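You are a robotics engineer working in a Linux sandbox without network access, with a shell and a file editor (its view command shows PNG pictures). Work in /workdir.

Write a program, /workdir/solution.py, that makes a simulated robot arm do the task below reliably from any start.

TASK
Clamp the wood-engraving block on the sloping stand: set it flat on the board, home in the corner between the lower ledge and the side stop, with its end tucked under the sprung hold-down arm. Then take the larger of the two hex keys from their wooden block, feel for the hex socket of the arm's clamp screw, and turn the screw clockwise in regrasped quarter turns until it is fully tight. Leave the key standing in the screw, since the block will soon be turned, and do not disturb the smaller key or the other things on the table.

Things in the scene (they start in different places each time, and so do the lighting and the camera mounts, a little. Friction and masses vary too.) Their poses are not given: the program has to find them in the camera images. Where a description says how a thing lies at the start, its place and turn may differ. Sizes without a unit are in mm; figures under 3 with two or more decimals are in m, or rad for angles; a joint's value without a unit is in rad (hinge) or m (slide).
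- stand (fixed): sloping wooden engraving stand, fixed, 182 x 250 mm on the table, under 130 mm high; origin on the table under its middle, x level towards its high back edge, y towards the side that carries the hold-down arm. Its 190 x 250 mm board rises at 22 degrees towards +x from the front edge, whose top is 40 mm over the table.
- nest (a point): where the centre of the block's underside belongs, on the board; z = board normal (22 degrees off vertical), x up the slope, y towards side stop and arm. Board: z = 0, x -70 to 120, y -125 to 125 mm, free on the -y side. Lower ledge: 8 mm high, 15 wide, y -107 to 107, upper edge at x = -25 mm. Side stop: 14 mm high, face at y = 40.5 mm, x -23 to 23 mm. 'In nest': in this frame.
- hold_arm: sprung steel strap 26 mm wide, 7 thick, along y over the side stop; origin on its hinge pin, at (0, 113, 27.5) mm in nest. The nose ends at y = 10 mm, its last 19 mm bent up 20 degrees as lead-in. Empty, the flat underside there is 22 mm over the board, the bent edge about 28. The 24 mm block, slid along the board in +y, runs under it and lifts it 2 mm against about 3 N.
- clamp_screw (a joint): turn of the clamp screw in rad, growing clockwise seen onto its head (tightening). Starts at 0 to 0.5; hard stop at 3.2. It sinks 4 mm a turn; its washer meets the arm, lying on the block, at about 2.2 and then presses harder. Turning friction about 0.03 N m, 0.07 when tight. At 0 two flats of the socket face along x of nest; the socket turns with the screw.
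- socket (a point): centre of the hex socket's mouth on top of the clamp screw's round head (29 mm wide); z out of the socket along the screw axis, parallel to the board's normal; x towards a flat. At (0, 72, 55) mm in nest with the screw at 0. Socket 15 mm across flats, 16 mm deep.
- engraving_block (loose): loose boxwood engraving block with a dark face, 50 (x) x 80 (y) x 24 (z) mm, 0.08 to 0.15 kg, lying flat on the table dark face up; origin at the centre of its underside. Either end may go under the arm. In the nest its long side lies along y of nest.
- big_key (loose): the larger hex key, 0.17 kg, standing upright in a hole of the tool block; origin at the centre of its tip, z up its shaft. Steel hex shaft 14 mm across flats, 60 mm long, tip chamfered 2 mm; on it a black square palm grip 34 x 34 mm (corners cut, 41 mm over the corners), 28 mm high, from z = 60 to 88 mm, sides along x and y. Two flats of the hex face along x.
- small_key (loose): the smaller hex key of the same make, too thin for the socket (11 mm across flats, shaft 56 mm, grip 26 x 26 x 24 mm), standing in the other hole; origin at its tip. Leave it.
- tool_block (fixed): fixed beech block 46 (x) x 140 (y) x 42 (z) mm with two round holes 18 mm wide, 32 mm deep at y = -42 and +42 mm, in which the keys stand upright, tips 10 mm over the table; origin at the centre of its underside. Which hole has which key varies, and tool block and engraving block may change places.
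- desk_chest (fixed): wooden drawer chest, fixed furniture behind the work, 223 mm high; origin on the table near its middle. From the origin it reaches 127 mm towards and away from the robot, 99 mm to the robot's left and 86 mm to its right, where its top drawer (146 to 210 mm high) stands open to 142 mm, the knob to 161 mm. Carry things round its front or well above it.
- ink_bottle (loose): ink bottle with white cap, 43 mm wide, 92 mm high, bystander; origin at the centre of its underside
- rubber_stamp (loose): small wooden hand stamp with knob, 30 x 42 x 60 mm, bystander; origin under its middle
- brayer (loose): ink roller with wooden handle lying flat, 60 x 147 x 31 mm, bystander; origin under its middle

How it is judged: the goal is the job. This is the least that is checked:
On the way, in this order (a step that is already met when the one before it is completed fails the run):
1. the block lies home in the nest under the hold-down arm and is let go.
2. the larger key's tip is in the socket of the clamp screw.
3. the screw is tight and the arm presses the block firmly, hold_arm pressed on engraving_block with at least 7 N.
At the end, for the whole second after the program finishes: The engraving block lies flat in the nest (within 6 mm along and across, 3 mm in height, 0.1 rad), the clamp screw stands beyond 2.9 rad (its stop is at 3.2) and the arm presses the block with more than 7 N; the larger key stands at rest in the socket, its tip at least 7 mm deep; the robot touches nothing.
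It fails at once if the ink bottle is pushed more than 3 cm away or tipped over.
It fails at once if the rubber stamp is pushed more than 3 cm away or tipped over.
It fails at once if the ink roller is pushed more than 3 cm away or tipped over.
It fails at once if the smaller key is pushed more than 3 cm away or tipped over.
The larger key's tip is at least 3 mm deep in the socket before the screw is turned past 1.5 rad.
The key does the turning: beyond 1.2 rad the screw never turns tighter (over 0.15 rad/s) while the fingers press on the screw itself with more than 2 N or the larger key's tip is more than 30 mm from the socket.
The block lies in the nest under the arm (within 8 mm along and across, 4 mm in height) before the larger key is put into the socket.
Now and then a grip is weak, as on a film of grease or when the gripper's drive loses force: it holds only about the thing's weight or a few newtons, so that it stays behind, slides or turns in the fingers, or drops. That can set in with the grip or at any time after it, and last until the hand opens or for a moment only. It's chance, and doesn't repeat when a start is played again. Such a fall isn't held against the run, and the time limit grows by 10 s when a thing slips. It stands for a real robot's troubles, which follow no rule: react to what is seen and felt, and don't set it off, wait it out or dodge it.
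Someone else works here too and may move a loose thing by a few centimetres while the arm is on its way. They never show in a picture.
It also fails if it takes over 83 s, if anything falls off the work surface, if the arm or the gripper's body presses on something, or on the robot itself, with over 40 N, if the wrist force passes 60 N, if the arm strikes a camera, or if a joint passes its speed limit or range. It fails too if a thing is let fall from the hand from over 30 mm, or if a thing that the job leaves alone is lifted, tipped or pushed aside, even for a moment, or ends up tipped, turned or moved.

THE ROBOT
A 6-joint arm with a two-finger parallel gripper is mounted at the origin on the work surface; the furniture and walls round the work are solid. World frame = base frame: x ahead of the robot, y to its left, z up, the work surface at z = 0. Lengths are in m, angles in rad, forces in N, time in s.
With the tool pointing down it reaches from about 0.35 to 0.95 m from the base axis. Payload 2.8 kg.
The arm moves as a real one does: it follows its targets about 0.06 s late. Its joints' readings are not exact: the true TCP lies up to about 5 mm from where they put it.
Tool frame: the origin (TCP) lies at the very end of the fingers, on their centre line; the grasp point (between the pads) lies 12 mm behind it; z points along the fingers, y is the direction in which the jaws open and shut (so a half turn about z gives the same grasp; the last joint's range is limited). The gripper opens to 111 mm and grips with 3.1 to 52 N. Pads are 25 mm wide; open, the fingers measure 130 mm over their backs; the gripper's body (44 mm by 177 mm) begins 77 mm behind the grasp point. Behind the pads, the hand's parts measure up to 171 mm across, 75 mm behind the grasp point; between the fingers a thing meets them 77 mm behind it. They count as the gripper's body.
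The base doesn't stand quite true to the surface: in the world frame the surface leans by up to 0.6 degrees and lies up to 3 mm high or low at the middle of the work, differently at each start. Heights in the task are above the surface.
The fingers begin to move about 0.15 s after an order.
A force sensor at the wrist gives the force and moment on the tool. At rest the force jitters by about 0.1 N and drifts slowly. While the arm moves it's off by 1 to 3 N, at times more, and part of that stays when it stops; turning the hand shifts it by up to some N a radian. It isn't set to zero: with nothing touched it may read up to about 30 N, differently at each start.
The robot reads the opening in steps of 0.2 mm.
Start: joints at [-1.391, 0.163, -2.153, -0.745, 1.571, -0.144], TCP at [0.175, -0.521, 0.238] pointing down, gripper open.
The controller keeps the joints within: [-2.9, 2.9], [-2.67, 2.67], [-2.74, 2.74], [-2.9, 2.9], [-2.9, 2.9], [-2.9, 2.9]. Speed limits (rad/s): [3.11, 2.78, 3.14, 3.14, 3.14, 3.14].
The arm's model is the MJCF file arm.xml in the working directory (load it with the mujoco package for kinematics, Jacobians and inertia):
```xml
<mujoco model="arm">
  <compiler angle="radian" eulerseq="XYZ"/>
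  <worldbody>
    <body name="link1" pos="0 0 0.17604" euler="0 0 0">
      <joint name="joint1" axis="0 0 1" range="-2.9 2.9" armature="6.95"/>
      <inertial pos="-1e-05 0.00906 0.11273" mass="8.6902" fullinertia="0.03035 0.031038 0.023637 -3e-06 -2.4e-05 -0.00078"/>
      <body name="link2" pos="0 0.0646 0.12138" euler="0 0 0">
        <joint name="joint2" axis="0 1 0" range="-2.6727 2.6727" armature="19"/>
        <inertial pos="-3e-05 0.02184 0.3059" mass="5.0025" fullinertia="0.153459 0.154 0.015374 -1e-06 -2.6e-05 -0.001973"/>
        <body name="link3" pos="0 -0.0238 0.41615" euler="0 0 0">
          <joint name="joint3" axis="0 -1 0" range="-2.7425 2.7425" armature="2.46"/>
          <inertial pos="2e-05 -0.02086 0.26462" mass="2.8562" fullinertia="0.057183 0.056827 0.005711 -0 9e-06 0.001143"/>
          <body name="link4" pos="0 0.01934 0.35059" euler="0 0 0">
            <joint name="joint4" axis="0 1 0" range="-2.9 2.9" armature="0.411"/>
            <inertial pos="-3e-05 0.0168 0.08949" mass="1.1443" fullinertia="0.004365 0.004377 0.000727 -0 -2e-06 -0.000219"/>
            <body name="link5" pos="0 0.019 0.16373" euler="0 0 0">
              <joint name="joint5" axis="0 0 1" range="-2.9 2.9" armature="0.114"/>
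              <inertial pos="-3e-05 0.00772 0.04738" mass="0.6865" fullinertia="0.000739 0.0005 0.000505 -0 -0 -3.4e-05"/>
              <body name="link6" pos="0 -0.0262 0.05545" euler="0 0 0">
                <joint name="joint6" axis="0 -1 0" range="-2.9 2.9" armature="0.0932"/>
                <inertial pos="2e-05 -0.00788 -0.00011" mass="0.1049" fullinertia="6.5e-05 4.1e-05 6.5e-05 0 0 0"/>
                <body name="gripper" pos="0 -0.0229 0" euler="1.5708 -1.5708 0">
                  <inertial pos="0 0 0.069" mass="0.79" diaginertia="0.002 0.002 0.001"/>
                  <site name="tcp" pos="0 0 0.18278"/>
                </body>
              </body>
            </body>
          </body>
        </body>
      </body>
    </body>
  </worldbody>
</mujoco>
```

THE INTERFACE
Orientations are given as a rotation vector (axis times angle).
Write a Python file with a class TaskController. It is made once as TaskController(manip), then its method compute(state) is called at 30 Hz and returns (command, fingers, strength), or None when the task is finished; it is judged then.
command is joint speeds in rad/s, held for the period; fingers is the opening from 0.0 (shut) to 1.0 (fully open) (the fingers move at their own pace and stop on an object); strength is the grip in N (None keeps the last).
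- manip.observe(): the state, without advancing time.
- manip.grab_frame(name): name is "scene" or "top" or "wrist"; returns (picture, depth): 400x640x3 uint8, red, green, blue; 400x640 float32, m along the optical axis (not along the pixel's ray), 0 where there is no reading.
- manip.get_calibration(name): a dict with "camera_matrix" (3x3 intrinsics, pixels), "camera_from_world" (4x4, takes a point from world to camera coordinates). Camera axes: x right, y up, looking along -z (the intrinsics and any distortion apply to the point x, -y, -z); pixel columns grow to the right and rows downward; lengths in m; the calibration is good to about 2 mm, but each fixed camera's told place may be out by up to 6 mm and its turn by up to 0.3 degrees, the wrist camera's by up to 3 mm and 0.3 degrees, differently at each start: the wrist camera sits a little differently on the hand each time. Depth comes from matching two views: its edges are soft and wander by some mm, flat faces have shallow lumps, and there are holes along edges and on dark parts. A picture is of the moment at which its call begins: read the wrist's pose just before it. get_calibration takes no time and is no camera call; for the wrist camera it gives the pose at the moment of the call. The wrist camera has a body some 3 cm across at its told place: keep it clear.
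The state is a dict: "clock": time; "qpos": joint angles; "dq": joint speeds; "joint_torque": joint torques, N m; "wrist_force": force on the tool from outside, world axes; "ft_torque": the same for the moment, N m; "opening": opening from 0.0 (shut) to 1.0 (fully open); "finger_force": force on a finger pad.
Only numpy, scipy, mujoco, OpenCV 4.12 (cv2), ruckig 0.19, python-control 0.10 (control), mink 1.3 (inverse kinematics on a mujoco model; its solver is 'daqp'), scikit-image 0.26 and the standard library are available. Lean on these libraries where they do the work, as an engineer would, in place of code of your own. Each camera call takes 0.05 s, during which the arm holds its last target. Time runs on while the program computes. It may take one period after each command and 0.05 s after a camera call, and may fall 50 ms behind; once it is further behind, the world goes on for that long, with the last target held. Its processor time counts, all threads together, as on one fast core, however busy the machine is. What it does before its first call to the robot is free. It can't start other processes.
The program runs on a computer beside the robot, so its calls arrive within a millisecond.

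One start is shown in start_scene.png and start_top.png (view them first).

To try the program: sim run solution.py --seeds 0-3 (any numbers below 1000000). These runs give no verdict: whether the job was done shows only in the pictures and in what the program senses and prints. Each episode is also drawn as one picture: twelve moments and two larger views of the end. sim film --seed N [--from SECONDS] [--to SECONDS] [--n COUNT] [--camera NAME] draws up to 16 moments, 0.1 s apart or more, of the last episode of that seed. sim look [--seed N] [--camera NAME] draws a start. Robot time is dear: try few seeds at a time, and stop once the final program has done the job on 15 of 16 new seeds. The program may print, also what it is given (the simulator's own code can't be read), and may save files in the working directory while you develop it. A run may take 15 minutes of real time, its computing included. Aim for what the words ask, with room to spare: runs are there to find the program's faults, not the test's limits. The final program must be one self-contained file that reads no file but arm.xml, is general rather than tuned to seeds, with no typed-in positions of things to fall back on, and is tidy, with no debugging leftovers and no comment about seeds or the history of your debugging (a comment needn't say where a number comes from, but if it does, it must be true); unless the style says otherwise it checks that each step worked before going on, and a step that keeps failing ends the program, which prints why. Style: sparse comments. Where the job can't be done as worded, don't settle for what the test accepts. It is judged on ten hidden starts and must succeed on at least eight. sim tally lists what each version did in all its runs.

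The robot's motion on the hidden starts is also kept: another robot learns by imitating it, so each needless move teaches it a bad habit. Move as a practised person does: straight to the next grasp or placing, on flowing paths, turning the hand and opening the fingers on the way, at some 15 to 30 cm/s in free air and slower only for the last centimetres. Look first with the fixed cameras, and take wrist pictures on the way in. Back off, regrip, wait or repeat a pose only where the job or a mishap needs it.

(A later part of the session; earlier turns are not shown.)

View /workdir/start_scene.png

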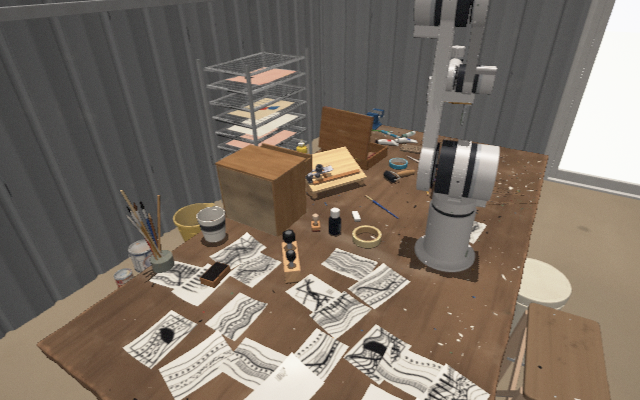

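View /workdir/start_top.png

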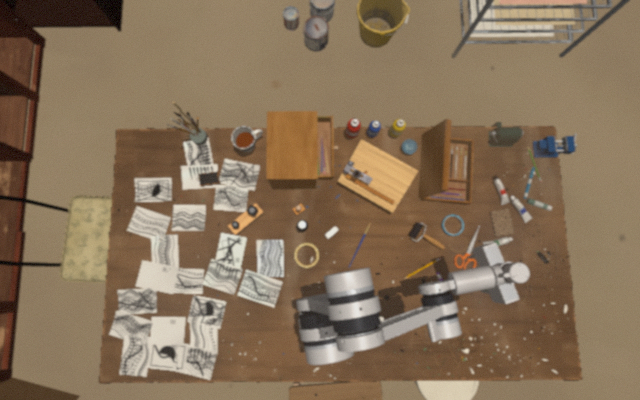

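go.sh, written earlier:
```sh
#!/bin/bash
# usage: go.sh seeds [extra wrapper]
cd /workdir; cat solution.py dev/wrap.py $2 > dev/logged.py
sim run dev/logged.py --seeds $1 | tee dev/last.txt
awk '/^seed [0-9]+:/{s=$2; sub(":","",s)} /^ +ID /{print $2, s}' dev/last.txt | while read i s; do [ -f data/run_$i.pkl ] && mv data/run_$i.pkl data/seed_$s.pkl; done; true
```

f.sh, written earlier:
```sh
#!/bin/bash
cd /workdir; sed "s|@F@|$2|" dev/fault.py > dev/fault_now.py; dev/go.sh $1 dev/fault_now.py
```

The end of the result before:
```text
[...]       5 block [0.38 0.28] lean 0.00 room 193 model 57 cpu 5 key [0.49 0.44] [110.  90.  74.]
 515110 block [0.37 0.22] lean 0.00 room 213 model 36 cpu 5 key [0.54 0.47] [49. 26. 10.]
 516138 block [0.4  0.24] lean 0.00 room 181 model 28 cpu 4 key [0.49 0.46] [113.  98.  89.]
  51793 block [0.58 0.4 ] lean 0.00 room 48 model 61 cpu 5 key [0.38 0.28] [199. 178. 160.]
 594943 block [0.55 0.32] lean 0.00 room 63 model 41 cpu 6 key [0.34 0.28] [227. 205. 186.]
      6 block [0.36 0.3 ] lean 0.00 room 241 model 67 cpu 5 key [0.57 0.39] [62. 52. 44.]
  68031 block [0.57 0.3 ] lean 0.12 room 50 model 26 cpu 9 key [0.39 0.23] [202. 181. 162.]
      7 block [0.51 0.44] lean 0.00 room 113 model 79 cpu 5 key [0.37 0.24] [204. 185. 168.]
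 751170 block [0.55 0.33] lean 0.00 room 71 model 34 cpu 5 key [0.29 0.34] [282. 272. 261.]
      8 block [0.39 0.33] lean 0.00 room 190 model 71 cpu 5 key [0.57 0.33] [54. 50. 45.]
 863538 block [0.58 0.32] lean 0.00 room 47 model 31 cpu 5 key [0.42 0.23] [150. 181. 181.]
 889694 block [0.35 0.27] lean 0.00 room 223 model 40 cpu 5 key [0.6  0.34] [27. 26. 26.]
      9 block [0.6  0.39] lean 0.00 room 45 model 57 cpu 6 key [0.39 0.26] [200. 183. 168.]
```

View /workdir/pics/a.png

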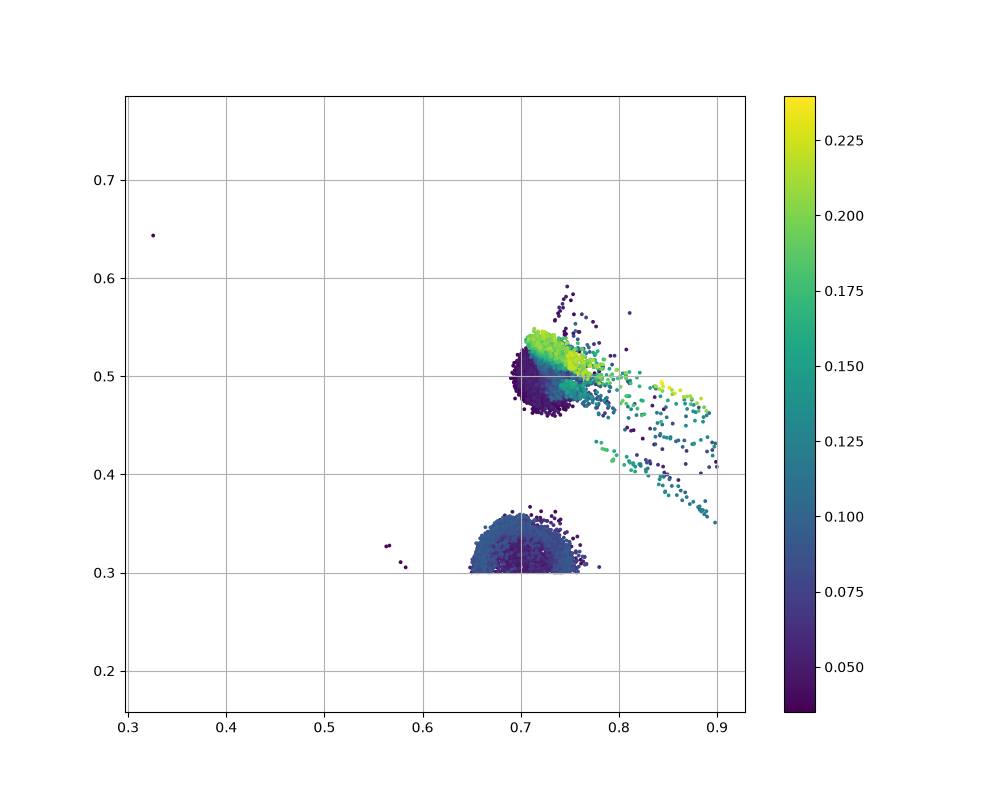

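```bash
cd /workdir && cat > dev/e18.py <<'E'
from ed import Ed
e=Ed()
e.rep('''        self.seen = count > 0.05
''','''        self.seen = count > 0.05
        self.peaks = np.zeros(shape, np.float32)
        np.maximum.at(self.peaks.reshape(-1), index, height.astype(np.float32))
''')
e.rep('''        cells = np.moveaxis(np.indices(self.height.shape), 0, -1)
        away = np.linalg.norm(self.MIDDLE + (cells - self.HALF) * self.CELL - but[:2], axis=-1) > 0.06
        self.height[away & (self.height < cv2.dilate(earlier.height, np.ones((3, 3))) + 0.01)] = 0.0
''','''        old = self.height < cv2.dilate(earlier.height, np.ones((3, 3))) + 0.01
        self.height[old & ~self.within(0.06, but)] = 0.0

    def within(self, radius, place):
        return np.linalg.norm(self.PLACES - place[:2], axis=-1) < radius
''')
e.rep('''    HALF = np.array([100, 180])
''','''    HALF = np.array([100, 180])
    PLACES = MIDDLE + (np.moveaxis(np.indices(2 * HALF + 1), 0, -1) - HALF) * CELL
''')
e.rep('''np.maximum(self.columns(key.p, 0.026)[:, 2] - 0.045, 0).sum())''','''np.maximum(self.height[self.within(0.026, key.p)] - 0.045, 0).sum())''')
e.between('''        cells = np.argwhere(self.seen & (cv2.medianBlur''','''

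def see_surface''','''        standing = (np.minimum(self.peaks, cv2.medianBlur(self.peaks, 3)) > 0.03) & self.within(radius, near)
        return np.c_[self.PLACES[standing], self.peaks[standing]]
''')
e.rep('''        return max(poses, key=lambda x: min(self.clearance(x, KEY_GAP), 0.025) - 0.005 * abs(x[5] - ahead))
''','''        columns = self.obstacles(self.key.p, 0.26)
        columns = columns[np.linalg.norm(columns[:, :2] - self.tool_block.p[:2], axis=1) > 0.085]
        return max(poses, key=lambda x: min(self.clearance(x, KEY_GAP, columns), 0.025) - 0.005 * abs(x[5] - ahead))
''')
e.save()
E
PYTHONPATH=dev python dev/e18.py; python dev/t16.py; python - <<'E'
import glob,pickle
from solution import *
r=[]
for f in sorted(glob.glob('data/fixed_*.pkl')):
    s=Survey(View(*pickle.load(open(f,'rb'))['top'],None)); t=s.tool_block()[1]
    v=[np.maximum(s.height[s.within(.026,t.out([0,y,0]))]-.045,0).sum() for y in (-.042,.042)]; r.append(round(v[0]/v[1],2))
print(r)
E
```

```text
      0 block [0.55 0.4 ] lean 0.00 room 72 model 81 cpu 5 key [0.36 0.29] [220. 203. 187.]
      1 block [0.56 0.38] lean 0.00 room 81 model 78 cpu 5 key [0.34 0.3 ] [212. 188. 167.]
     10 block [0.35 0.28] lean 0.00 room 224 model 48 cpu 4 key [0.55 0.43] [63. 46. 36.]
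1045805 block [0.4  0.26] lean 0.00 room 176 model 24 cpu 4 key [0.5  0.35] [100.  88.  74.]
1085403 block [0.55 0.42] lean 0.00 room 85 model 79 cpu 5 key [0.36 0.25] [191. 166. 142.]
     11 block [0.38 0.32] lean 0.00 room 214 model 58 cpu 5 key [0.52 0.39] [97. 85. 69.]
1225349 block [0.32 0.29] lean 0.00 room 297 model 29 cpu 4 key [0.57 0.34] [52. 50. 49.]
 154404 block [0.59 0.35] lean 0.00 room 20 model 42 cpu 4 key [0.35 0.28] [198. 171. 147.]
 181870 block [0.37 0.27] lean 0.00 room 222 model 60 cpu 5 key [0.52 0.34] [98. 85. 71.]
 185225 block [0.33 0.31] lean 0.00 room 276 model 51 cpu 4 key [0.51 0.49] [70. 51. 39.]
      2 block [0.56 0.42] lean 0.00 room 72 model 80 cpu 6 key [0.33 0.28] [216. 190. 167.]
 202360 block [0.55 0.4 ] lean 0.00 room 101 model 78 cpu 5 key [0.37 0.28] [178. 152. 128.]
 238601 block [0.58 0.33] lean 0.00 room 18 model 40 cpu 5 key [0.37 0.26] [190. 165. 142.]
      3 block [0.58 0.39] lean 0.00 room 69 model 65 cpu 6 key [0.37 0.34] [215. 195. 177.]
 328764 block [0.52 0.32] lean 0.00 room 71 model 37 cpu 5 key [0.4  0.27] [154. 189. 193.]
 339138 block [0.33 0.33] lean 0.00 room 254 model 63 cpu 4 key [0.52 0.43] [82. 60. 46.]
 343354 block [0.43 0.31] lean 0.00 room 159 model 66 cpu 5 key [0.54 0.44] [56. 38. 25.]
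 344004 block [0.38 0.21] lean 0.00 room 202 model 33 cpu 5 key [0.53 0.43] [76. 57. 46.]
      4 block [0.52 0.39] lean 0.00 room 119 model 78 cpu 4 key [0.35 0.28] [205. 180. 157.]
 445409 block [0.36 0.29] lean 0.00 room 233 model 61 cpu 4 key [0.57 0.37] [56. 54. 37.]
 452263 block [0.37 0.24] lean 0.00 room 212 model 39 cpu 5 key [0.5  0.46] [94. 71. 53.]
 458664 block [0.57 0.32] lean 0.00 room 30 model 55 cpu 5 key [0.33 0.3 ] [253. 242. 231.]
 477318 block [0.34 0.25] lean 0.00 room 238 model 25 cpu 5 key [0.46 0.38] [134. 127. 121.]
      5 block [0.38 0.28] lean 0.00 room 193 model 54 cpu 5 key [0.49 0.44] [110.  90.  74.]
 515110 block [0.37 0.22] lean 0.00 room 213 model 36 cpu 5 key [0.54 0.47] [49. 26. 10.]
 516138 block [0.4  0.24] lean 0.00 room 181 model 28 cpu 4 key [0.49 0.46] [113.  98.  89.]
  51793 block [0.58 0.4 ] lean 0.00 room 48 model 58 cpu 5 key [0.38 0.28] [199. 178. 160.]
 594943 block [0.55 0.32] lean 0.00 room 63 model 41 cpu 5 key [0.34 0.28] [227. 205. 186.]
      6 block [0.36 0.3 ] lean 0.00 room 241 model 67 cpu 4 key [0.57 0.39] [62. 52. 44.]
  68031 block [0.57 0.3 ] lean 0.12 room 50 model 26 cpu 7 key [0.39 0.23] [202. 181. 162.]
      7 block [0.51 0.44] lean 0.00 room 113 model 79 cpu 5 key [0.37 0.24] [204. 185. 168.]
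 751170 block [0.55 0.33] lean 0.00 room 71 model 34 cpu 5 key [0.29 0.34] [282. 272. 261.]
      8 block [0.39 0.33] lean 0.00 room 190 model 63 cpu 4 key [0.57 0.33] [54. 50. 45.]
 863538 block [0.58 0.32] lean 0.00 room 47 model 31 cpu 4 key [0.42 0.23] [150. 181. 181.]
 889694 block [0.35 0.27] lean 0.00 room 223 model 40 cpu 4 key [0.6  0.34] [27. 26. 26.]
      9 block [0.6  0.39] lean 0.00 room 45 model 59 cpu 4 key [0.39 0.26] [200. 183. 168.]
[np.float64(1.54), np.float64(0.42), np.float64(1.98), np.float64(2.18), np.float64(2.13), np.float64(2.55), np.float64(2.27), np.float64(1.84), np.float64(1.67), np.float64(0.59), np.float64(1.61), np.float64(2.5), np.float64(1.39), np.float64(0.39), np.float64(1.85), np.float64(0.48), np.float64(2.29), np.float64(0.47), np.float64(1.93), np.float64(2.19), np.float64(0.32), np.float64(2.43), np.float64(0.33), np.float64(0.53), np.float64(0.47), np.float64(0.44), np.float64(2.49), np.float64(1.33), np.float64(2.05), np.float64(3.09), np.float64(2.16), np.float64(0.36), np.float64(2.01), np.float64(1.79), np.float64(2.67), np.float64(2.84)]
```

```bash
cd /workdir && python - <<'E'
import pickle
from solution import *
np.set_printoptions(precision=3,suppress=True,linewidth=200)
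d=pickle.load(open('data/fixed_154404.pkl','rb')); v=View(*d['top'],None); s=Survey(v)
c=TaskController(None); c.survey=s; c.chest=s.chest()[1]; c.nest=s.nest()[1]; c.block=c.spare_place=s.block(BLOCK)[1]
x=c.block_grasp(); sp=c.arm.spheres(c.arm.joints(x),BLOCK_GAP)
for n in ('top','scene'):
    P=View(*d[n],None).points(WORLD,(.62,.25,.035),(.8,.4,.4)); P=P[np.linalg.norm(P[:,:2]-c.block.p[:2],axis=1)>.07]
    D=(cdist(sp[:,:3],P)-sp[:,3:]); i=np.argsort(D.min(0))[:4]; print(n,D.min(0)[i],P[i],sp[D[:,i[0]].argmin()],np.percentile(P[:,2],[50,90,99]))
o=c.obstacles(c.block.p,.2); o=o[(o[:,0]>.62)&(o[:,1]<.4)]; print(o[np.argsort(o[:,0])][:25])
E
```

```text
top [0.031 0.033 0.036 0.037] [[0.686 0.355 0.076]
 [0.682 0.347 0.076]
 [0.694 0.359 0.076]
 [0.691 0.356 0.073]] [0.667 0.366 0.108 0.007] [0.056 0.076 0.083]
scene [0.019 0.019 0.02  0.02 ] [[0.677 0.347 0.095]
 [0.682 0.352 0.092]
 [0.671 0.35  0.087]
 [0.68  0.349 0.091]] [0.667 0.366 0.108 0.007] [0.072 0.088 0.092]
[[0.652 0.308 0.06 ]
 [0.656 0.292 0.061]
 [0.656 0.316 0.067]
 [0.66  0.292 0.072]
 [0.66  0.324 0.066]
 [0.664 0.28  0.075]
 [0.664 0.316 0.058]
 [0.664 0.328 0.066]
 [0.668 0.288 0.067]
 [0.672 0.32  0.045]
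 [0.676 0.28  0.066]
 [0.676 0.344 0.06 ]
 [0.68  0.3   0.039]
 [0.68  0.324 0.047]
 [0.68  0.34  0.05 ]
 [0.684 0.272 0.065]
 [0.684 0.296 0.041]
 [0.684 0.312 0.043]
 [0.684 0.336 0.045]
 [0.684 0.352 0.057]
 [0.688 0.272 0.066]
 [0.688 0.292 0.038]
 [0.688 0.308 0.039]
 [0.688 0.324 0.038]
 [0.688 0.344 0.051]]
```

```bash
cd /workdir && cat > dev/e19.py <<'E'
from ed import Ed
e=Ed()
e.rep('''"""Whatever stands on the table round a place, as (x, y, height)."""''','''"""Whatever stands on the table round a place, as (x, y, height), with an allowance for thin tops."""''')
e.rep("self.peaks[standing]]","self.peaks[standing] + 0.01]")
e.save()
E
PYTHONPATH=dev python dev/e19.py; dev/go.sh 42 dev/roll.py; dev/f.sh 40 "[('place_key/follow',2.6,'drop')]"
```

```text
seed 42: ran (73.48 s, 0.53 s of it while the program computed)
  peaks (forces smoothed over 0.04 s; joint_speed as a share of its limit): {'wrist_N': 21.89, 'joint_speed': 0.7}
  printed:
    ID 66880
    4.5 block [0.5517 0.3989 0.0098] 1.13 [0.05  0.08  0.024]
    13.2 block [0.5564 0.3924 0.0084] 1.11 [0.024 0.08  0.05 ]
    13.2 found [0.024 0.08  0.05 ] -1.0
    15.8 block [0.5545 0.3878 0.0086] 1.13 [0.024 0.08  0.05 ]
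    23.6 block [0.5545 0.3925 0.0084] 1.09 [0.05  0.08  0.024]
    23.6 found [0.05  0.08  0.024] 2
    25.0 block [0.5553 0.3915 0.0085] 1.13 [0.05  0.08  0.024]
    33.6 block [0.5543 0.3909 0.0084] 1.09 [0.024 0.08  0.05 ]
    33.6 found [0.024 0.08  0.05 ] 1.0
    36.0 block [0.5548 0.3912 0.0098] 1.11 [0.024 0.08  0.05 ]
    44.5 block [0.5561 0.3933 0.0083] 1.09 [0.05  0.08  0.024]
    44.5 found [0.05  0.08  0.024] 0
    46.0 block [0.5537 0.3919 0.0083] 1.07 [0.05  0.08  0.024]
    entry 0.87 span 1.85 side 1 lean 0.40 room 15.0 screw 0.17 flats 0.00 nest [ 0.4912 -0.1848  0.0694] -0.24
    t 64.2 hand 0.88 side 1 START 0.169 to 1.959 peak None
    t 70.6 hand 0.81 side 1 START 1.807 to 3.200 peak 3.4990444958003537
    Done: the block is home, the screw is tight and the key stands in it.
seed 42 drawn, picture: /workdir/pics/film_69_42.png
1 run
seed 40: ran (54.05 s, 0.27 s of it while the program computed)
  peaks (forces smoothed over 0.04 s; joint_speed as a share of its limit): {'wrist_N': 14.79, 'joint_speed': 0.54}
  printed:
    ID 15532
    entry -0.15 span 1.85 side 1 lean 0.40 room 13.5 screw 0.15 flats 0.00 nest [ 0.5446 -0.1814  0.0696] -0.53
    17.3 s: the grip is weak
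    entry -0.15 span 1.85 side 1 lean 0.40 room 13.5 screw 0.15 flats 0.00 nest [ 0.5446 -0.1814  0.0696] -0.53
    21.7 INJECT drop at run/attempt/tighten_screw/place_key/follow/tick [ 0.424  -0.0768  0.2285]
    22.3 s: it slipped out of the fingers
    entry -0.67 span 1.33 side 1 lean 0.40 room 13.6 screw 0.15 flats 1.57 nest [ 0.5446 -0.1814  0.0696] -0.53
    entry -0.15 span 1.85 side 1 lean 0.40 room 13.5 screw 0.15 flats 0.00 nest [ 0.5446 -0.1814  0.0696] -0.53
    t 43.6 hand -0.16 side 1 START 0.158 to 1.954 peak None
    45.9 s: the grip is weak
    t 51.3 hand -0.22 side 1 START 1.786 to 3.200 peak 3.4991348052163653
    Done: the block is home, the screw is tight and the key stands in it.
seed 40 drawn, picture: /workdir/pics/film_70_40.png
1 run
```

```bash
cd /workdir && cat > dev/e20.py <<'E'
from ed import Ed
e=Ed()
e.rep('''            lead = 0.25 + wrap(mouth.yaw - key.yaw - self.flats - self.screw - 0.25, SIXTH)
            self.phase, self.first_yaw = self.screw + lead + self.key_yaw, self.key_yaw
''','''            lead = wrap(mouth.yaw - key.yaw - self.flats - self.screw, SIXTH)
            self.phase = self.screw + (lead if abs(lead) < PLAY else 0.0) + self.key_yaw
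            self.first_yaw = self.key_yaw
''')
e.save()
E
PYTHONPATH=dev python dev/e20.py
cat > dev/wrongflats.py <<'E'

_sf=see_flats
def see_flats(v,k): return QUARTER-_sf(v,k)
E
cat > dev/offs.py <<'E'

_ss=see_socket; _n=[0]
def see_socket(v,g,r):
    m=_ss(v,g,r)
    if r==0.006 and _n[0]==0: _n[0]=1; return Frame(m.p+g.R@[.002,-.0028,0],m.R)
    return m
E
dev/go.sh 43 dev/wrongflats.py; dev/go.sh 44 dev/offs.py; python dev/plot.py 43 19 27 b;  python dev/plot.py 44 19 30 c
```

```text
seed 43: ran (37.88 s, 0.16 s of it while the program computed)
  peaks (forces smoothed over 0.04 s; joint_speed as a share of its limit): {'wrist_N': 15.11, 'joint_speed': 0.47}
  printed:
    ID 43183
    entry 0.82 span 1.85 side 1 lean 0.25 room 15.0 screw 0.23 flats 0.00 nest [ 0.5383 -0.2376  0.0721] -0.17
    entry 1.34 span 1.85 side 1 lean 0.25 room 15.0 screw 0.23 flats 1.57 nest [ 0.5383 -0.2376  0.0721] -0.17
    t 27.8 hand 1.28 side 1 START 0.289 to 2.019 peak None
    t 34.0 hand 1.26 side 1 START 1.879 to 3.200 peak 3.4976260446602607
    rest 3.35 [0.0028 0.0721 0.0382]
    FINAL [0.0025 0.0719 0.0534] 2.83
    Done: the block is home, the screw is tight and the key stands in it.
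seed 43 drawn, picture: /workdir/pics/film_71_43.png
1 run
seed 44: ran (37.7 s, 0.15 s of it while the program computed)
  peaks (forces smoothed over 0.04 s; joint_speed as a share of its limit): {'wrist_N': 17.59, 'joint_speed': 0.4}
  printed:
    ID 60724
    entry 0.80 span 1.85 side 1 lean 0.55 room 15.0 screw 0.24 flats 0.00 nest [ 0.4875 -0.2081  0.0696] -0.1
    22.5 s: the key is not in the socket
    entry 0.80 span 1.85 side 1 lean 0.55 room 15.0 screw 0.24 flats 0.00 nest [ 0.4875 -0.2081  0.0696] -0.1
    t 27.8 hand 0.88 side 1 START 0.171 to 1.960 peak None
    t 34.1 hand 0.77 side 1 START 1.850 to 3.200 peak 3.4989789384288277
    rest 3.22 [0.0026 0.0734 0.0387]
    FINAL [0.0016 0.0726 0.0537] 3.2
    Done: the block is home, the screw is tight and the key stands in it.
seed 44 drawn, picture: /workdir/pics/film_72_44.png
1 run
```

View /workdir/pics/b.png

View /workdir/pics/c.png

```bash
cd /workdir && python dev/t8.py 43 44 42 40; python - <<'E'
import pickle
from solution import *
for s in (43,44):
    d=pickle.load(open(f'data/seed_{s}.pkl','rb')); N=Frame(*d['nest']); w=None
    for l in d['log']:
        if l['clock']>19 and l['where']!=w: w=l['where']; print(s,'%.2f'%l['clock'],w[12:],'hand %.2f'%(l['now'][5]-N.yaw))
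E
```

View /workdir/pics/a.png

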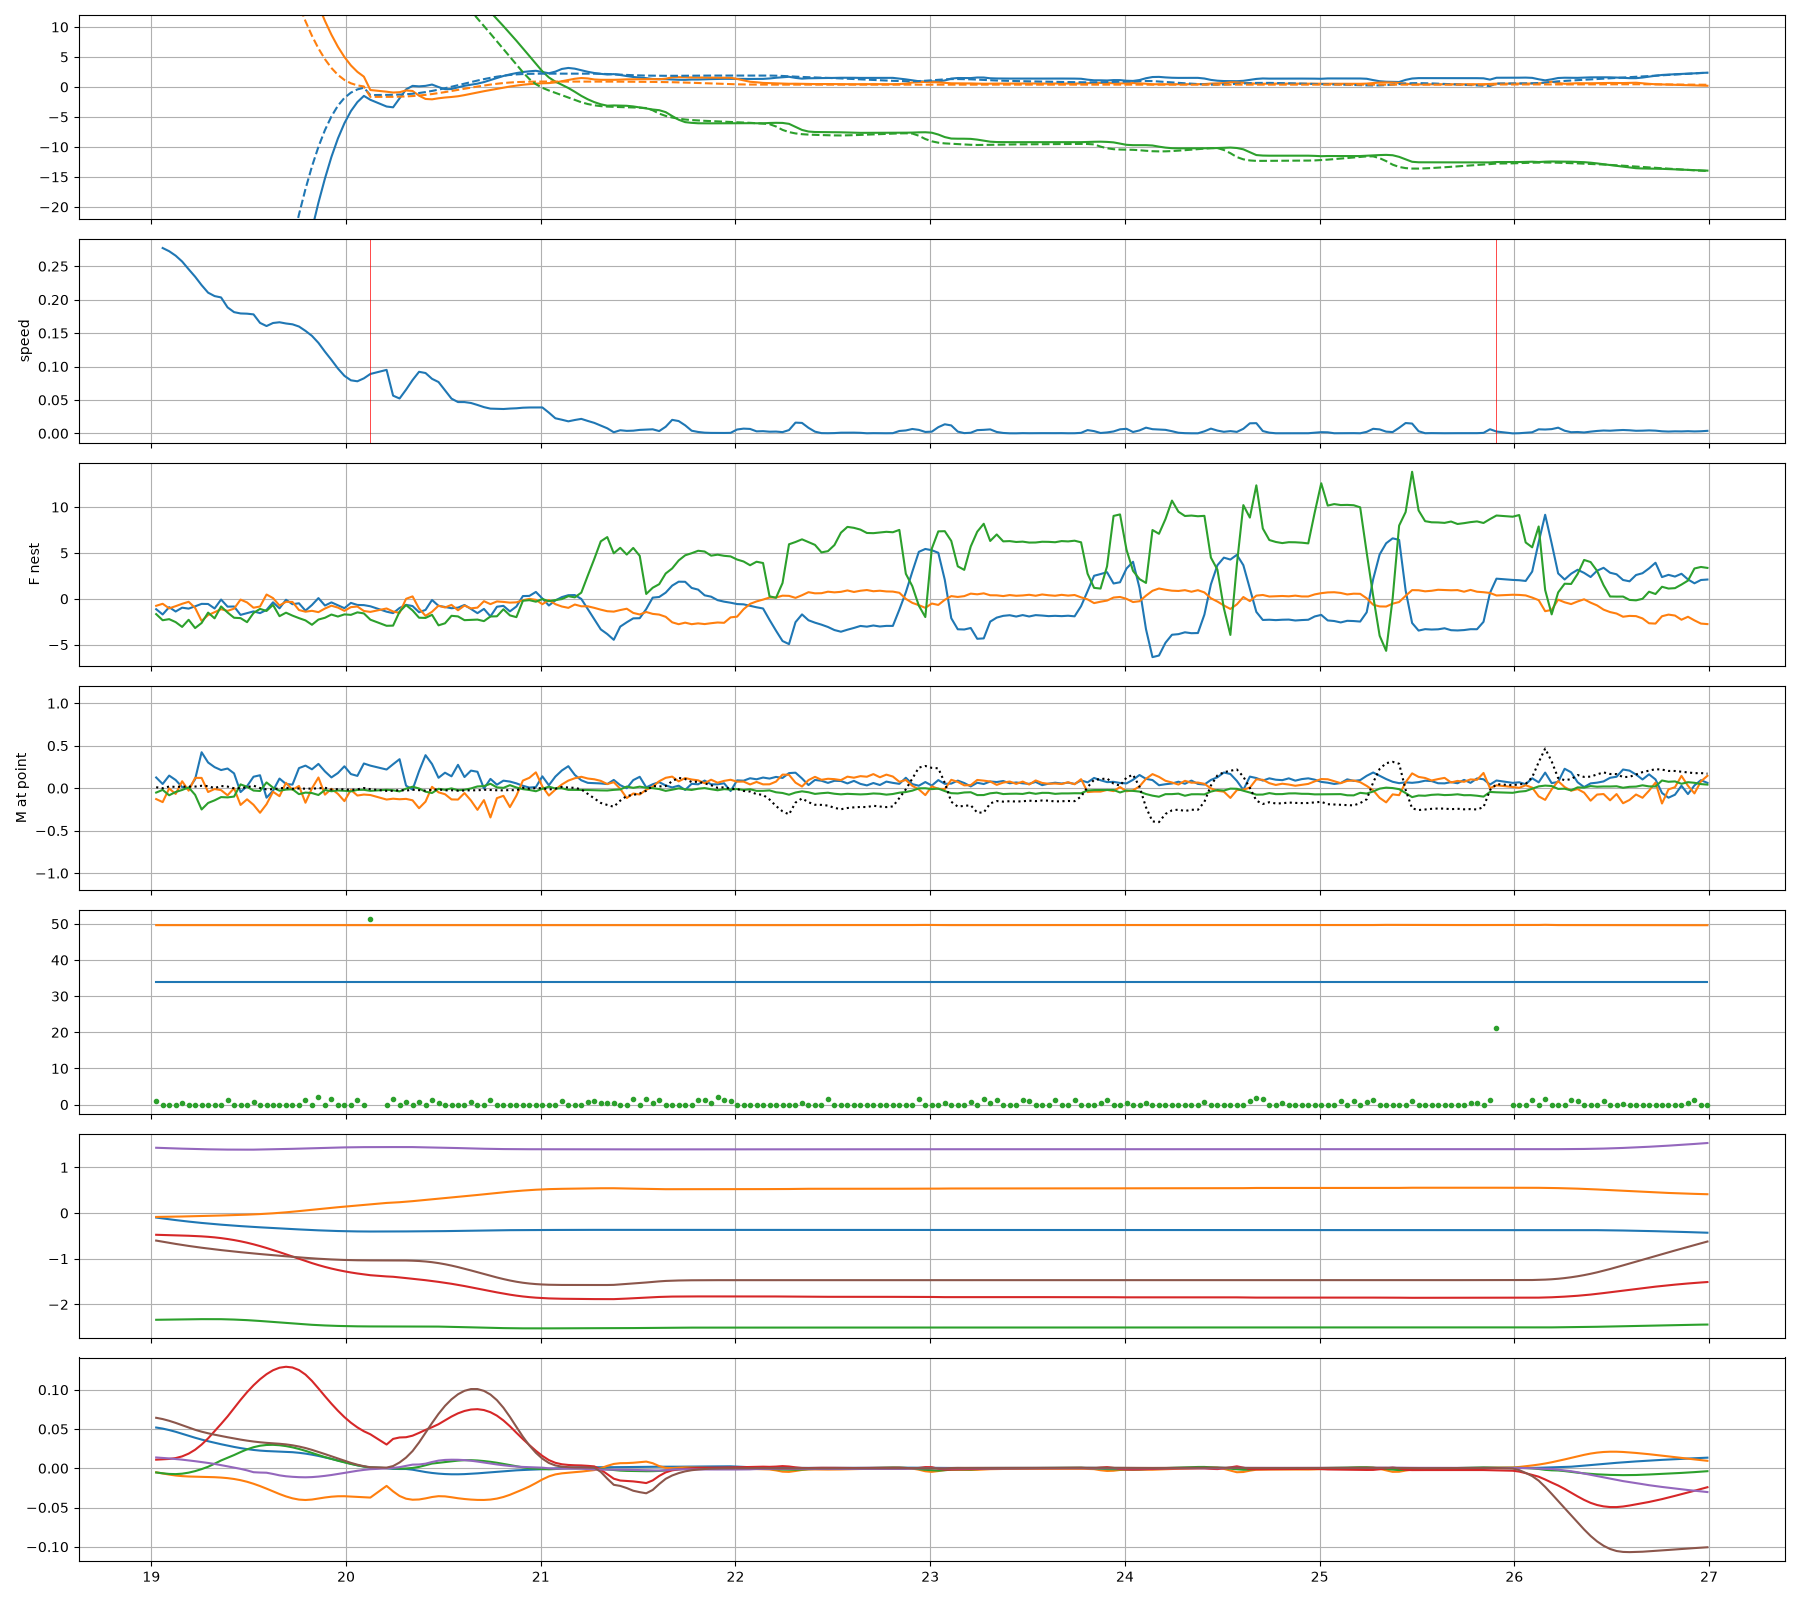

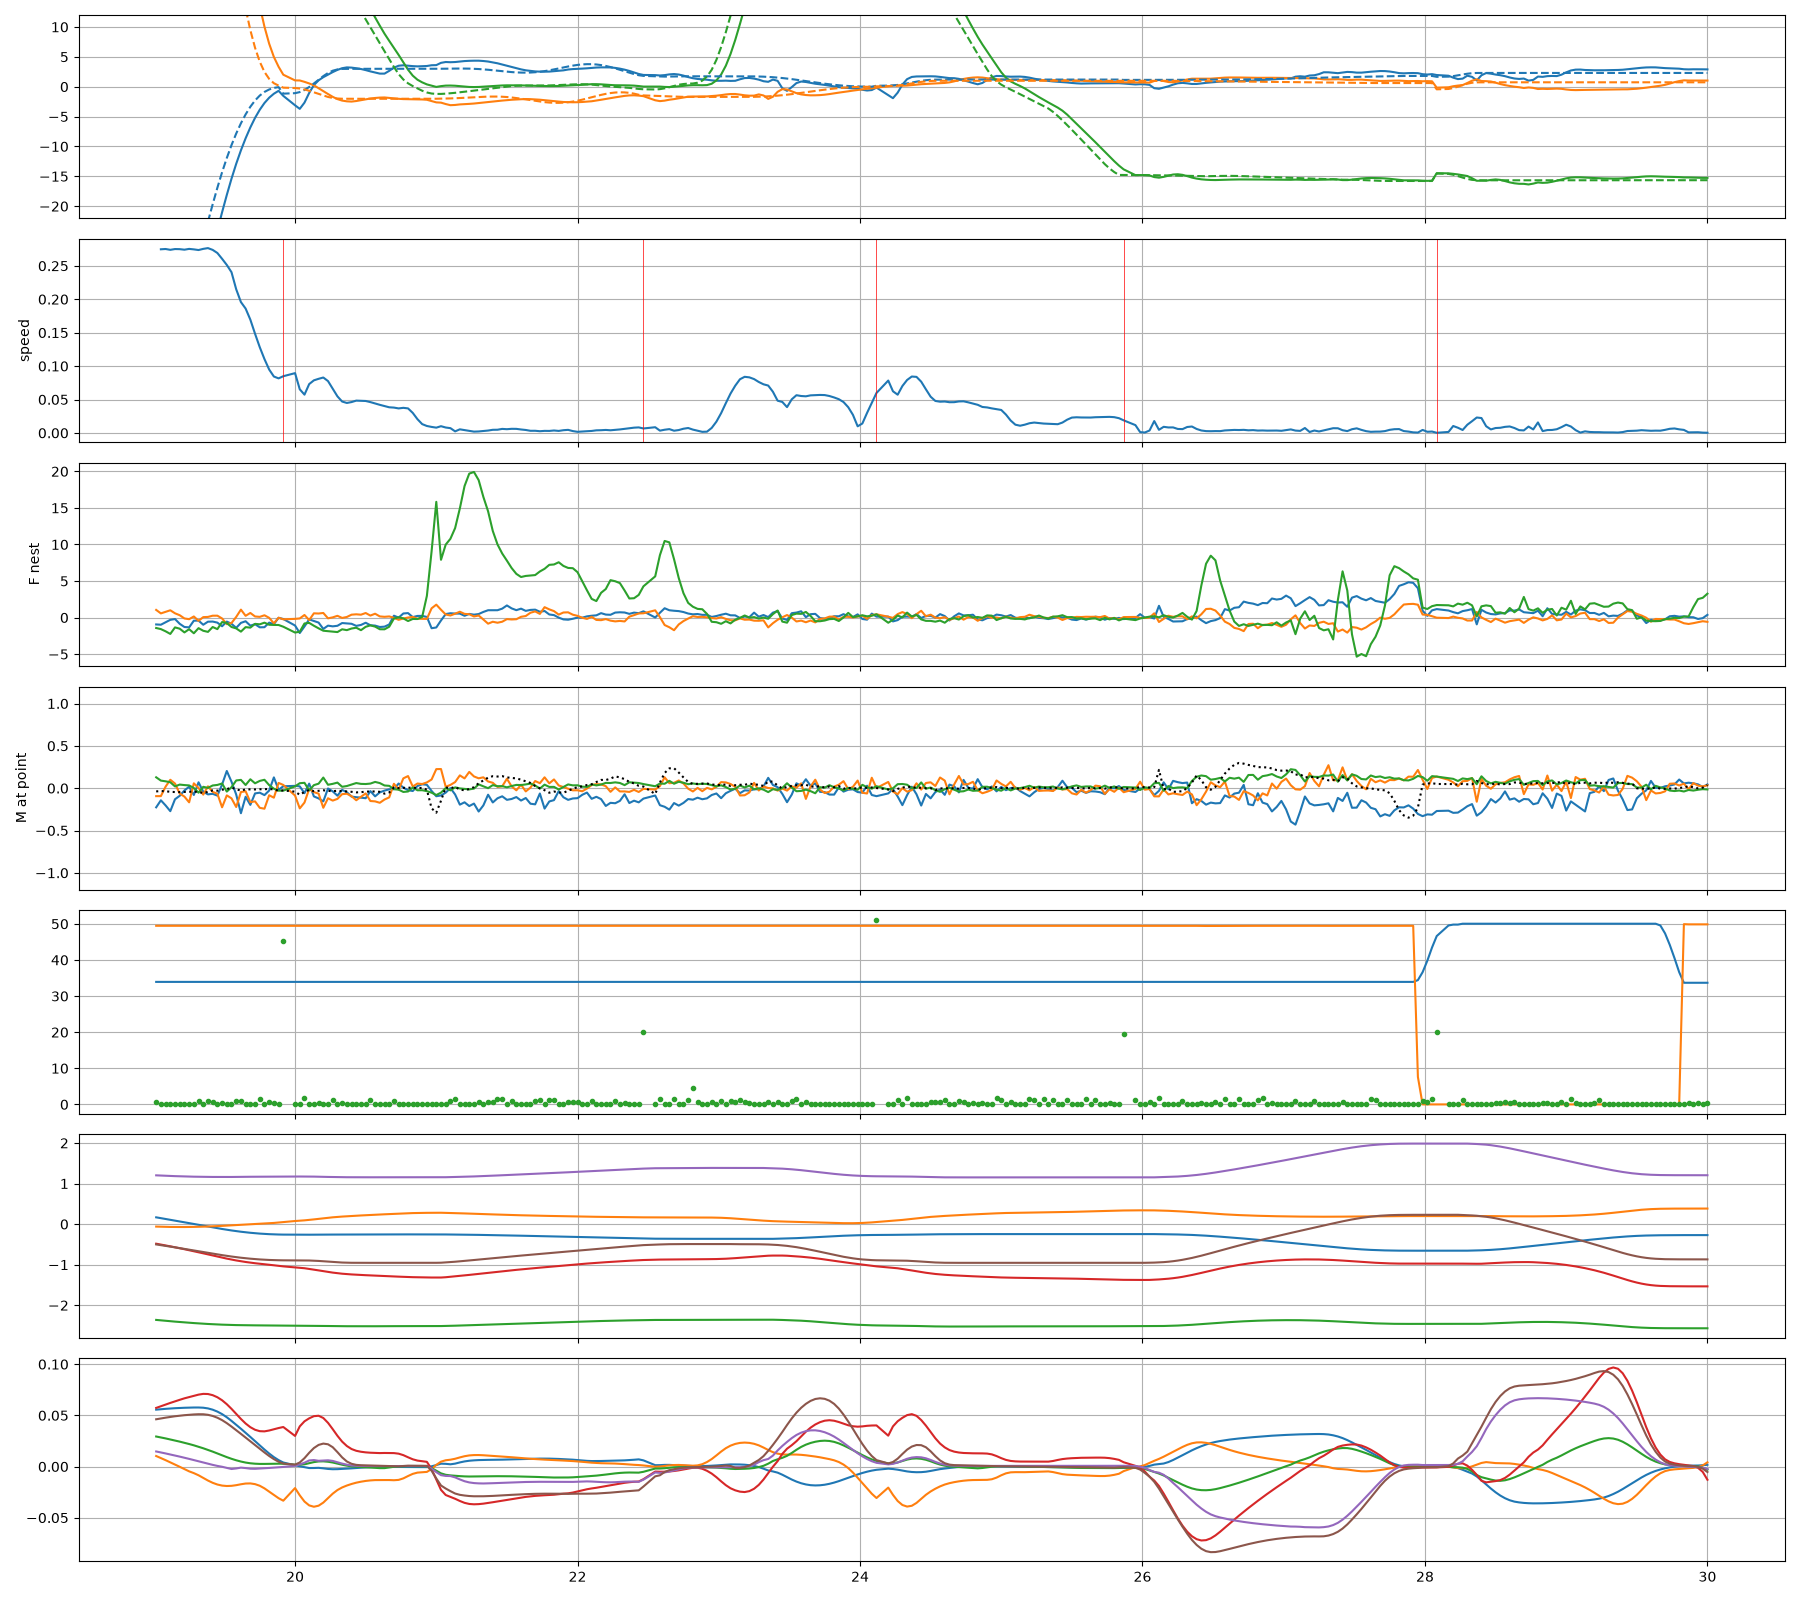

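```text
43 19.02 tighten_screw/place_key/follow/tick hand 0.70
43 20.91 tighten_screw/place_key/feel_for_socket/tick hand 1.38
43 25.91 tighten_screw/turn_key/turn_key/comply/tick hand 1.28
43 27.76 tighten_screw/release hand -0.45
43 28.06 tighten_screw/regrasp_key/follow/tick hand -0.45
43 29.48 tighten_screw/regrasp_key/grip hand 1.22
43 29.88 tighten_screw/turn_key/turn_key/comply/tick hand 1.26
43 33.98 tighten_screw/release hand -0.06
43 34.27 /follow/tick hand -0.06
43 34.89 /grip hand -0.21
43 35.29 /follow/tick hand -0.21
43 36.52  hand -0.21
44 19.02 tighten_screw/place_key/follow/tick hand 0.86
44 20.70 tighten_screw/place_key/feel_for_socket/tick hand 0.87
44 22.47 settle hand 0.28
44 22.82 tighten_screw/place_key/follow/tick hand 0.27
44 24.90 tighten_screw/place_key/feel_for_socket/tick hand 0.88
44 25.87 tighten_screw/turn_key/turn_key/comply/tick hand 0.88
44 27.78 tighten_screw/release hand -0.91
44 28.08 tighten_screw/regrasp_key/follow/tick hand -0.91
44 29.50 tighten_screw/regrasp_key/grip hand 0.74
44 29.90 tighten_screw/turn_key/turn_key/comply/tick hand 0.77
44 34.07 tighten_screw/release hand -0.59
44 34.37 /follow/tick hand -0.58
44 34.72 /grip hand -0.61
44 35.12 /follow/tick hand -0.61
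44 36.35  hand -0.61
```

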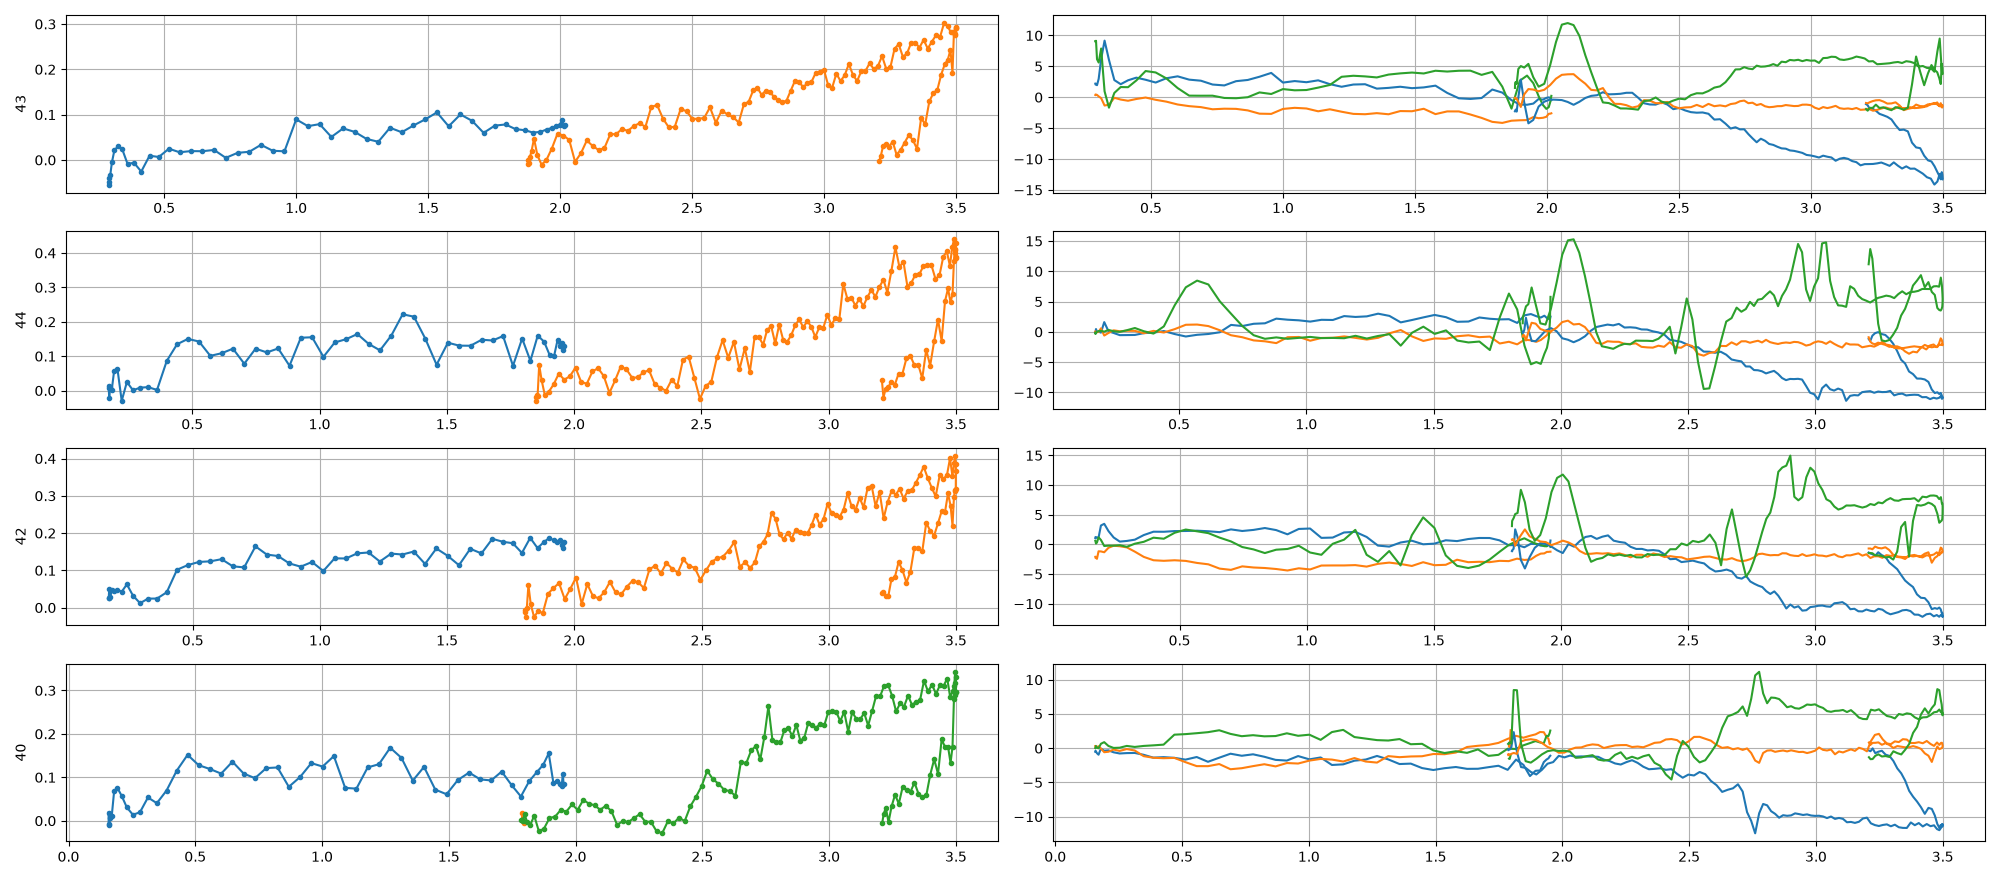

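```bash
cd /workdir && cat > dev/e21.py <<'E'
from ed import Ed
e=Ed()
e.between('''    def feel_for_socket''','''    def recover_key''','''    def feel_for_socket(self, mouth):
        """Press in lightly, giving way sideways. If the tip is held up on top, circle; if in the mouth, twist."""
        m = self.motion
        circled = twisted = 0.0
        for _ in range(round(6 / DT)):
            f, depth = self.sensor.force @ mouth.R, -mouth.into(self.hand.out(m.point))[2]
            if depth > SOCKET_DEPTH - 0.002 or circled > 2.0 or twisted > 1.5:
                break
            v = np.r_[0.0007 * (f[:2] - np.clip(f[:2], -1.0, 1.0)), np.clip(0.001 * (f[2] - 6.0), -0.01, 0.003)]
            if f[2] < 1.5 and (depth > 0.003 or not circled):
                v[2] = -np.clip(6.0 * (SOCKET_DEPTH - 0.001 - depth), 0.008, 0.025 if depth > 0.003 else 0.012)
            on_top = depth < 0.0012 and (circled > 0 or f[2] > 4.0)
            jammed = not on_top and f[2] > 4.0
            circled, twisted = circled + DT * on_top, twisted + DT * jammed
            v[:2] += on_top * 0.013 * circled * np.array([np.cos(7 * circled), np.sin(7 * circled)])
            m.drift[:3], m.drift[5] = mouth.R @ v, -0.4 * jammed
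            yield from self.tick()
        m.halt()

''')
e.between('''        peak = None
        while peak is None:''','''    def next_stroke''','''        last = False
        while not last:
            if not self.held:
                yield from self.regrasp_key()
            last, held_firm = yield from self.turn_key()
            yield from self.release(REGRASP_GAP)
            view = self.look()
            self.see_key_in_socket(view, self.held_frame(view.hand), 0.022)
            self.screw = min(self.phase - self.key_yaw, SCREW_STOP)
        # Let go, the key settles square in the socket. Seeming past the stop, it was miscounted or has jumped.
        past = self.phase - self.key_yaw - SCREW_STOP
        if not (held_firm and -0.12 < past < 0.09):
            self.slips += 1
            self.phase -= SIXTH / 2 * max(np.ceil((past - 0.09) / (SIXTH / 2)), 0)
            self.screw = self.phase - self.key_yaw
            raise Mishap(f"the key did not bear on the stop; the screw is at about {self.screw:.2f} rad")

''')
e.rep('''"""One stroke. If it is the last, returns the key's turn at which the torque peaked."""''','''"""One stroke. Returns whether it was the last, and whether the torque then held up to its end."""''')
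e.rep('''            self.screw = before + length - PLAY
            return None
''','''            return False, False
''')
e.between('''        turns, torques = np.transpose((yield''','''    def comply''','''        torques = uniform_filter1d((yield from self.comply(0.1)), 7, mode="nearest")
        held_firm = torques[-1] > max(0.12, 0.7 * torques.max())
        turn_to(SCREW_STOP if held_firm else LAST_TURN, REST_TILT, 0.14)
        yield from self.comply(0.2)
        return True, held_firm

''')
e.rep("Returns (turn, torque) pairs.","Returns the torques.")
e.rep("        record = []\n        while m.remaining > before_end:","        torques = []\n        while m.remaining > before_end:")
e.rep("record.append((self.phase - m.now[5], self.axial_torque()))","torques.append(self.axial_torque())")
e.rep("abs(record[-1][1]) > 1.0","abs(torques[-1]) > 1.0")
e.rep("        return record\n","        return torques\n")
e.save()
E
PYTHONPATH=dev python dev/e21.py
dev/go.sh 43 dev/wrongflats.py; dev/go.sh 44 dev/offs.py
```

```text
seed 43: ran (59.68 s, 0.21 s of it while the program computed)
  peaks (forces smoothed over 0.04 s; joint_speed as a share of its limit): {'wrist_N': 30.74, 'joint_speed': 0.48}
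  printed:
    ID 43183
    entry 0.80 span 1.85 side 1 lean 0.25 room 15.0 screw 0.24 flats 0.00 nest [ 0.538  -0.2376  0.0721] -0.17
    entry 1.33 span 1.85 side 1 lean 0.25 room 15.0 screw 0.24 flats 1.57 nest [ 0.538  -0.2376  0.0721] -0.17
    t 25.9 hand 1.07 side 1 START 0.242 to 1.996 peak (False, False)
    t 32.2 hand 1.05 side 1 START 1.830 to 3.200 peak (True, np.True_)
    32.5 s: the key did not bear on the stop; the screw is at about 2.78 rad
    t 38.2 hand 1.17 side 1 START 2.759 to 3.500 peak (True, np.False_)
    38.5 s: the key did not bear on the stop; the screw is at about 2.99 rad
    t 42.7 hand 0.41 side 1 START 2.993 to 3.500 peak (True, np.False_)
    43.0 s: the key did not bear on the stop; the screw is at about 2.95 rad
    t 48.6 hand 1.52 side 1 START 2.929 to 3.500 peak (True, np.False_)
    48.9 s: the key did not bear on the stop; the screw is at about 2.98 rad
    t 53.2 hand 0.95 side 1 START 2.974 to 3.500 peak (True, np.False_)
    53.5 s: the key did not bear on the stop; the screw is at about 2.92 rad
    t 58.0 hand 0.48 side 1 START 2.920 to 3.500 peak (True, np.False_)
    58.3 s: the key did not bear on the stop; the screw is at about 2.99 rad
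    Stopped: the step 'tighten screw' keeps failing
seed 43 drawn, picture: /workdir/pics/film_73_43.png
1 run
seed 44: ran (45.01 s, 0.14 s of it while the program computed)
  peaks (forces smoothed over 0.04 s; joint_speed as a share of its limit): {'wrist_N': 20.56, 'joint_speed': 0.4}
  printed:
    ID 60724
    entry 0.80 span 1.85 side 1 lean 0.55 room 15.0 screw 0.25 flats 0.00 nest [ 0.4866 -0.208   0.0692] -0.11
    t 26.9 hand 0.33 side 1 START 0.259 to 2.004 peak (False, False)
    32.9 s: the grip is weak
    t 37.0 hand 0.14 side 1 START 3.588 to 3.500 peak (True, np.False_)
    37.3 s: the key did not bear on the stop; the screw is at about 3.12 rad
    t 41.3 hand 0.08 side 1 START 3.131 to 3.200 peak (True, np.True_)
    rest 3.25 [0.0021 0.0726 0.0385]
    FINAL [0.0013 0.0727 0.0534] 3.22
    Done: the block is home, the screw is tight and the key stands in it.
seed 44 drawn, picture: /workdir/pics/film_74_44.png
1 run
```

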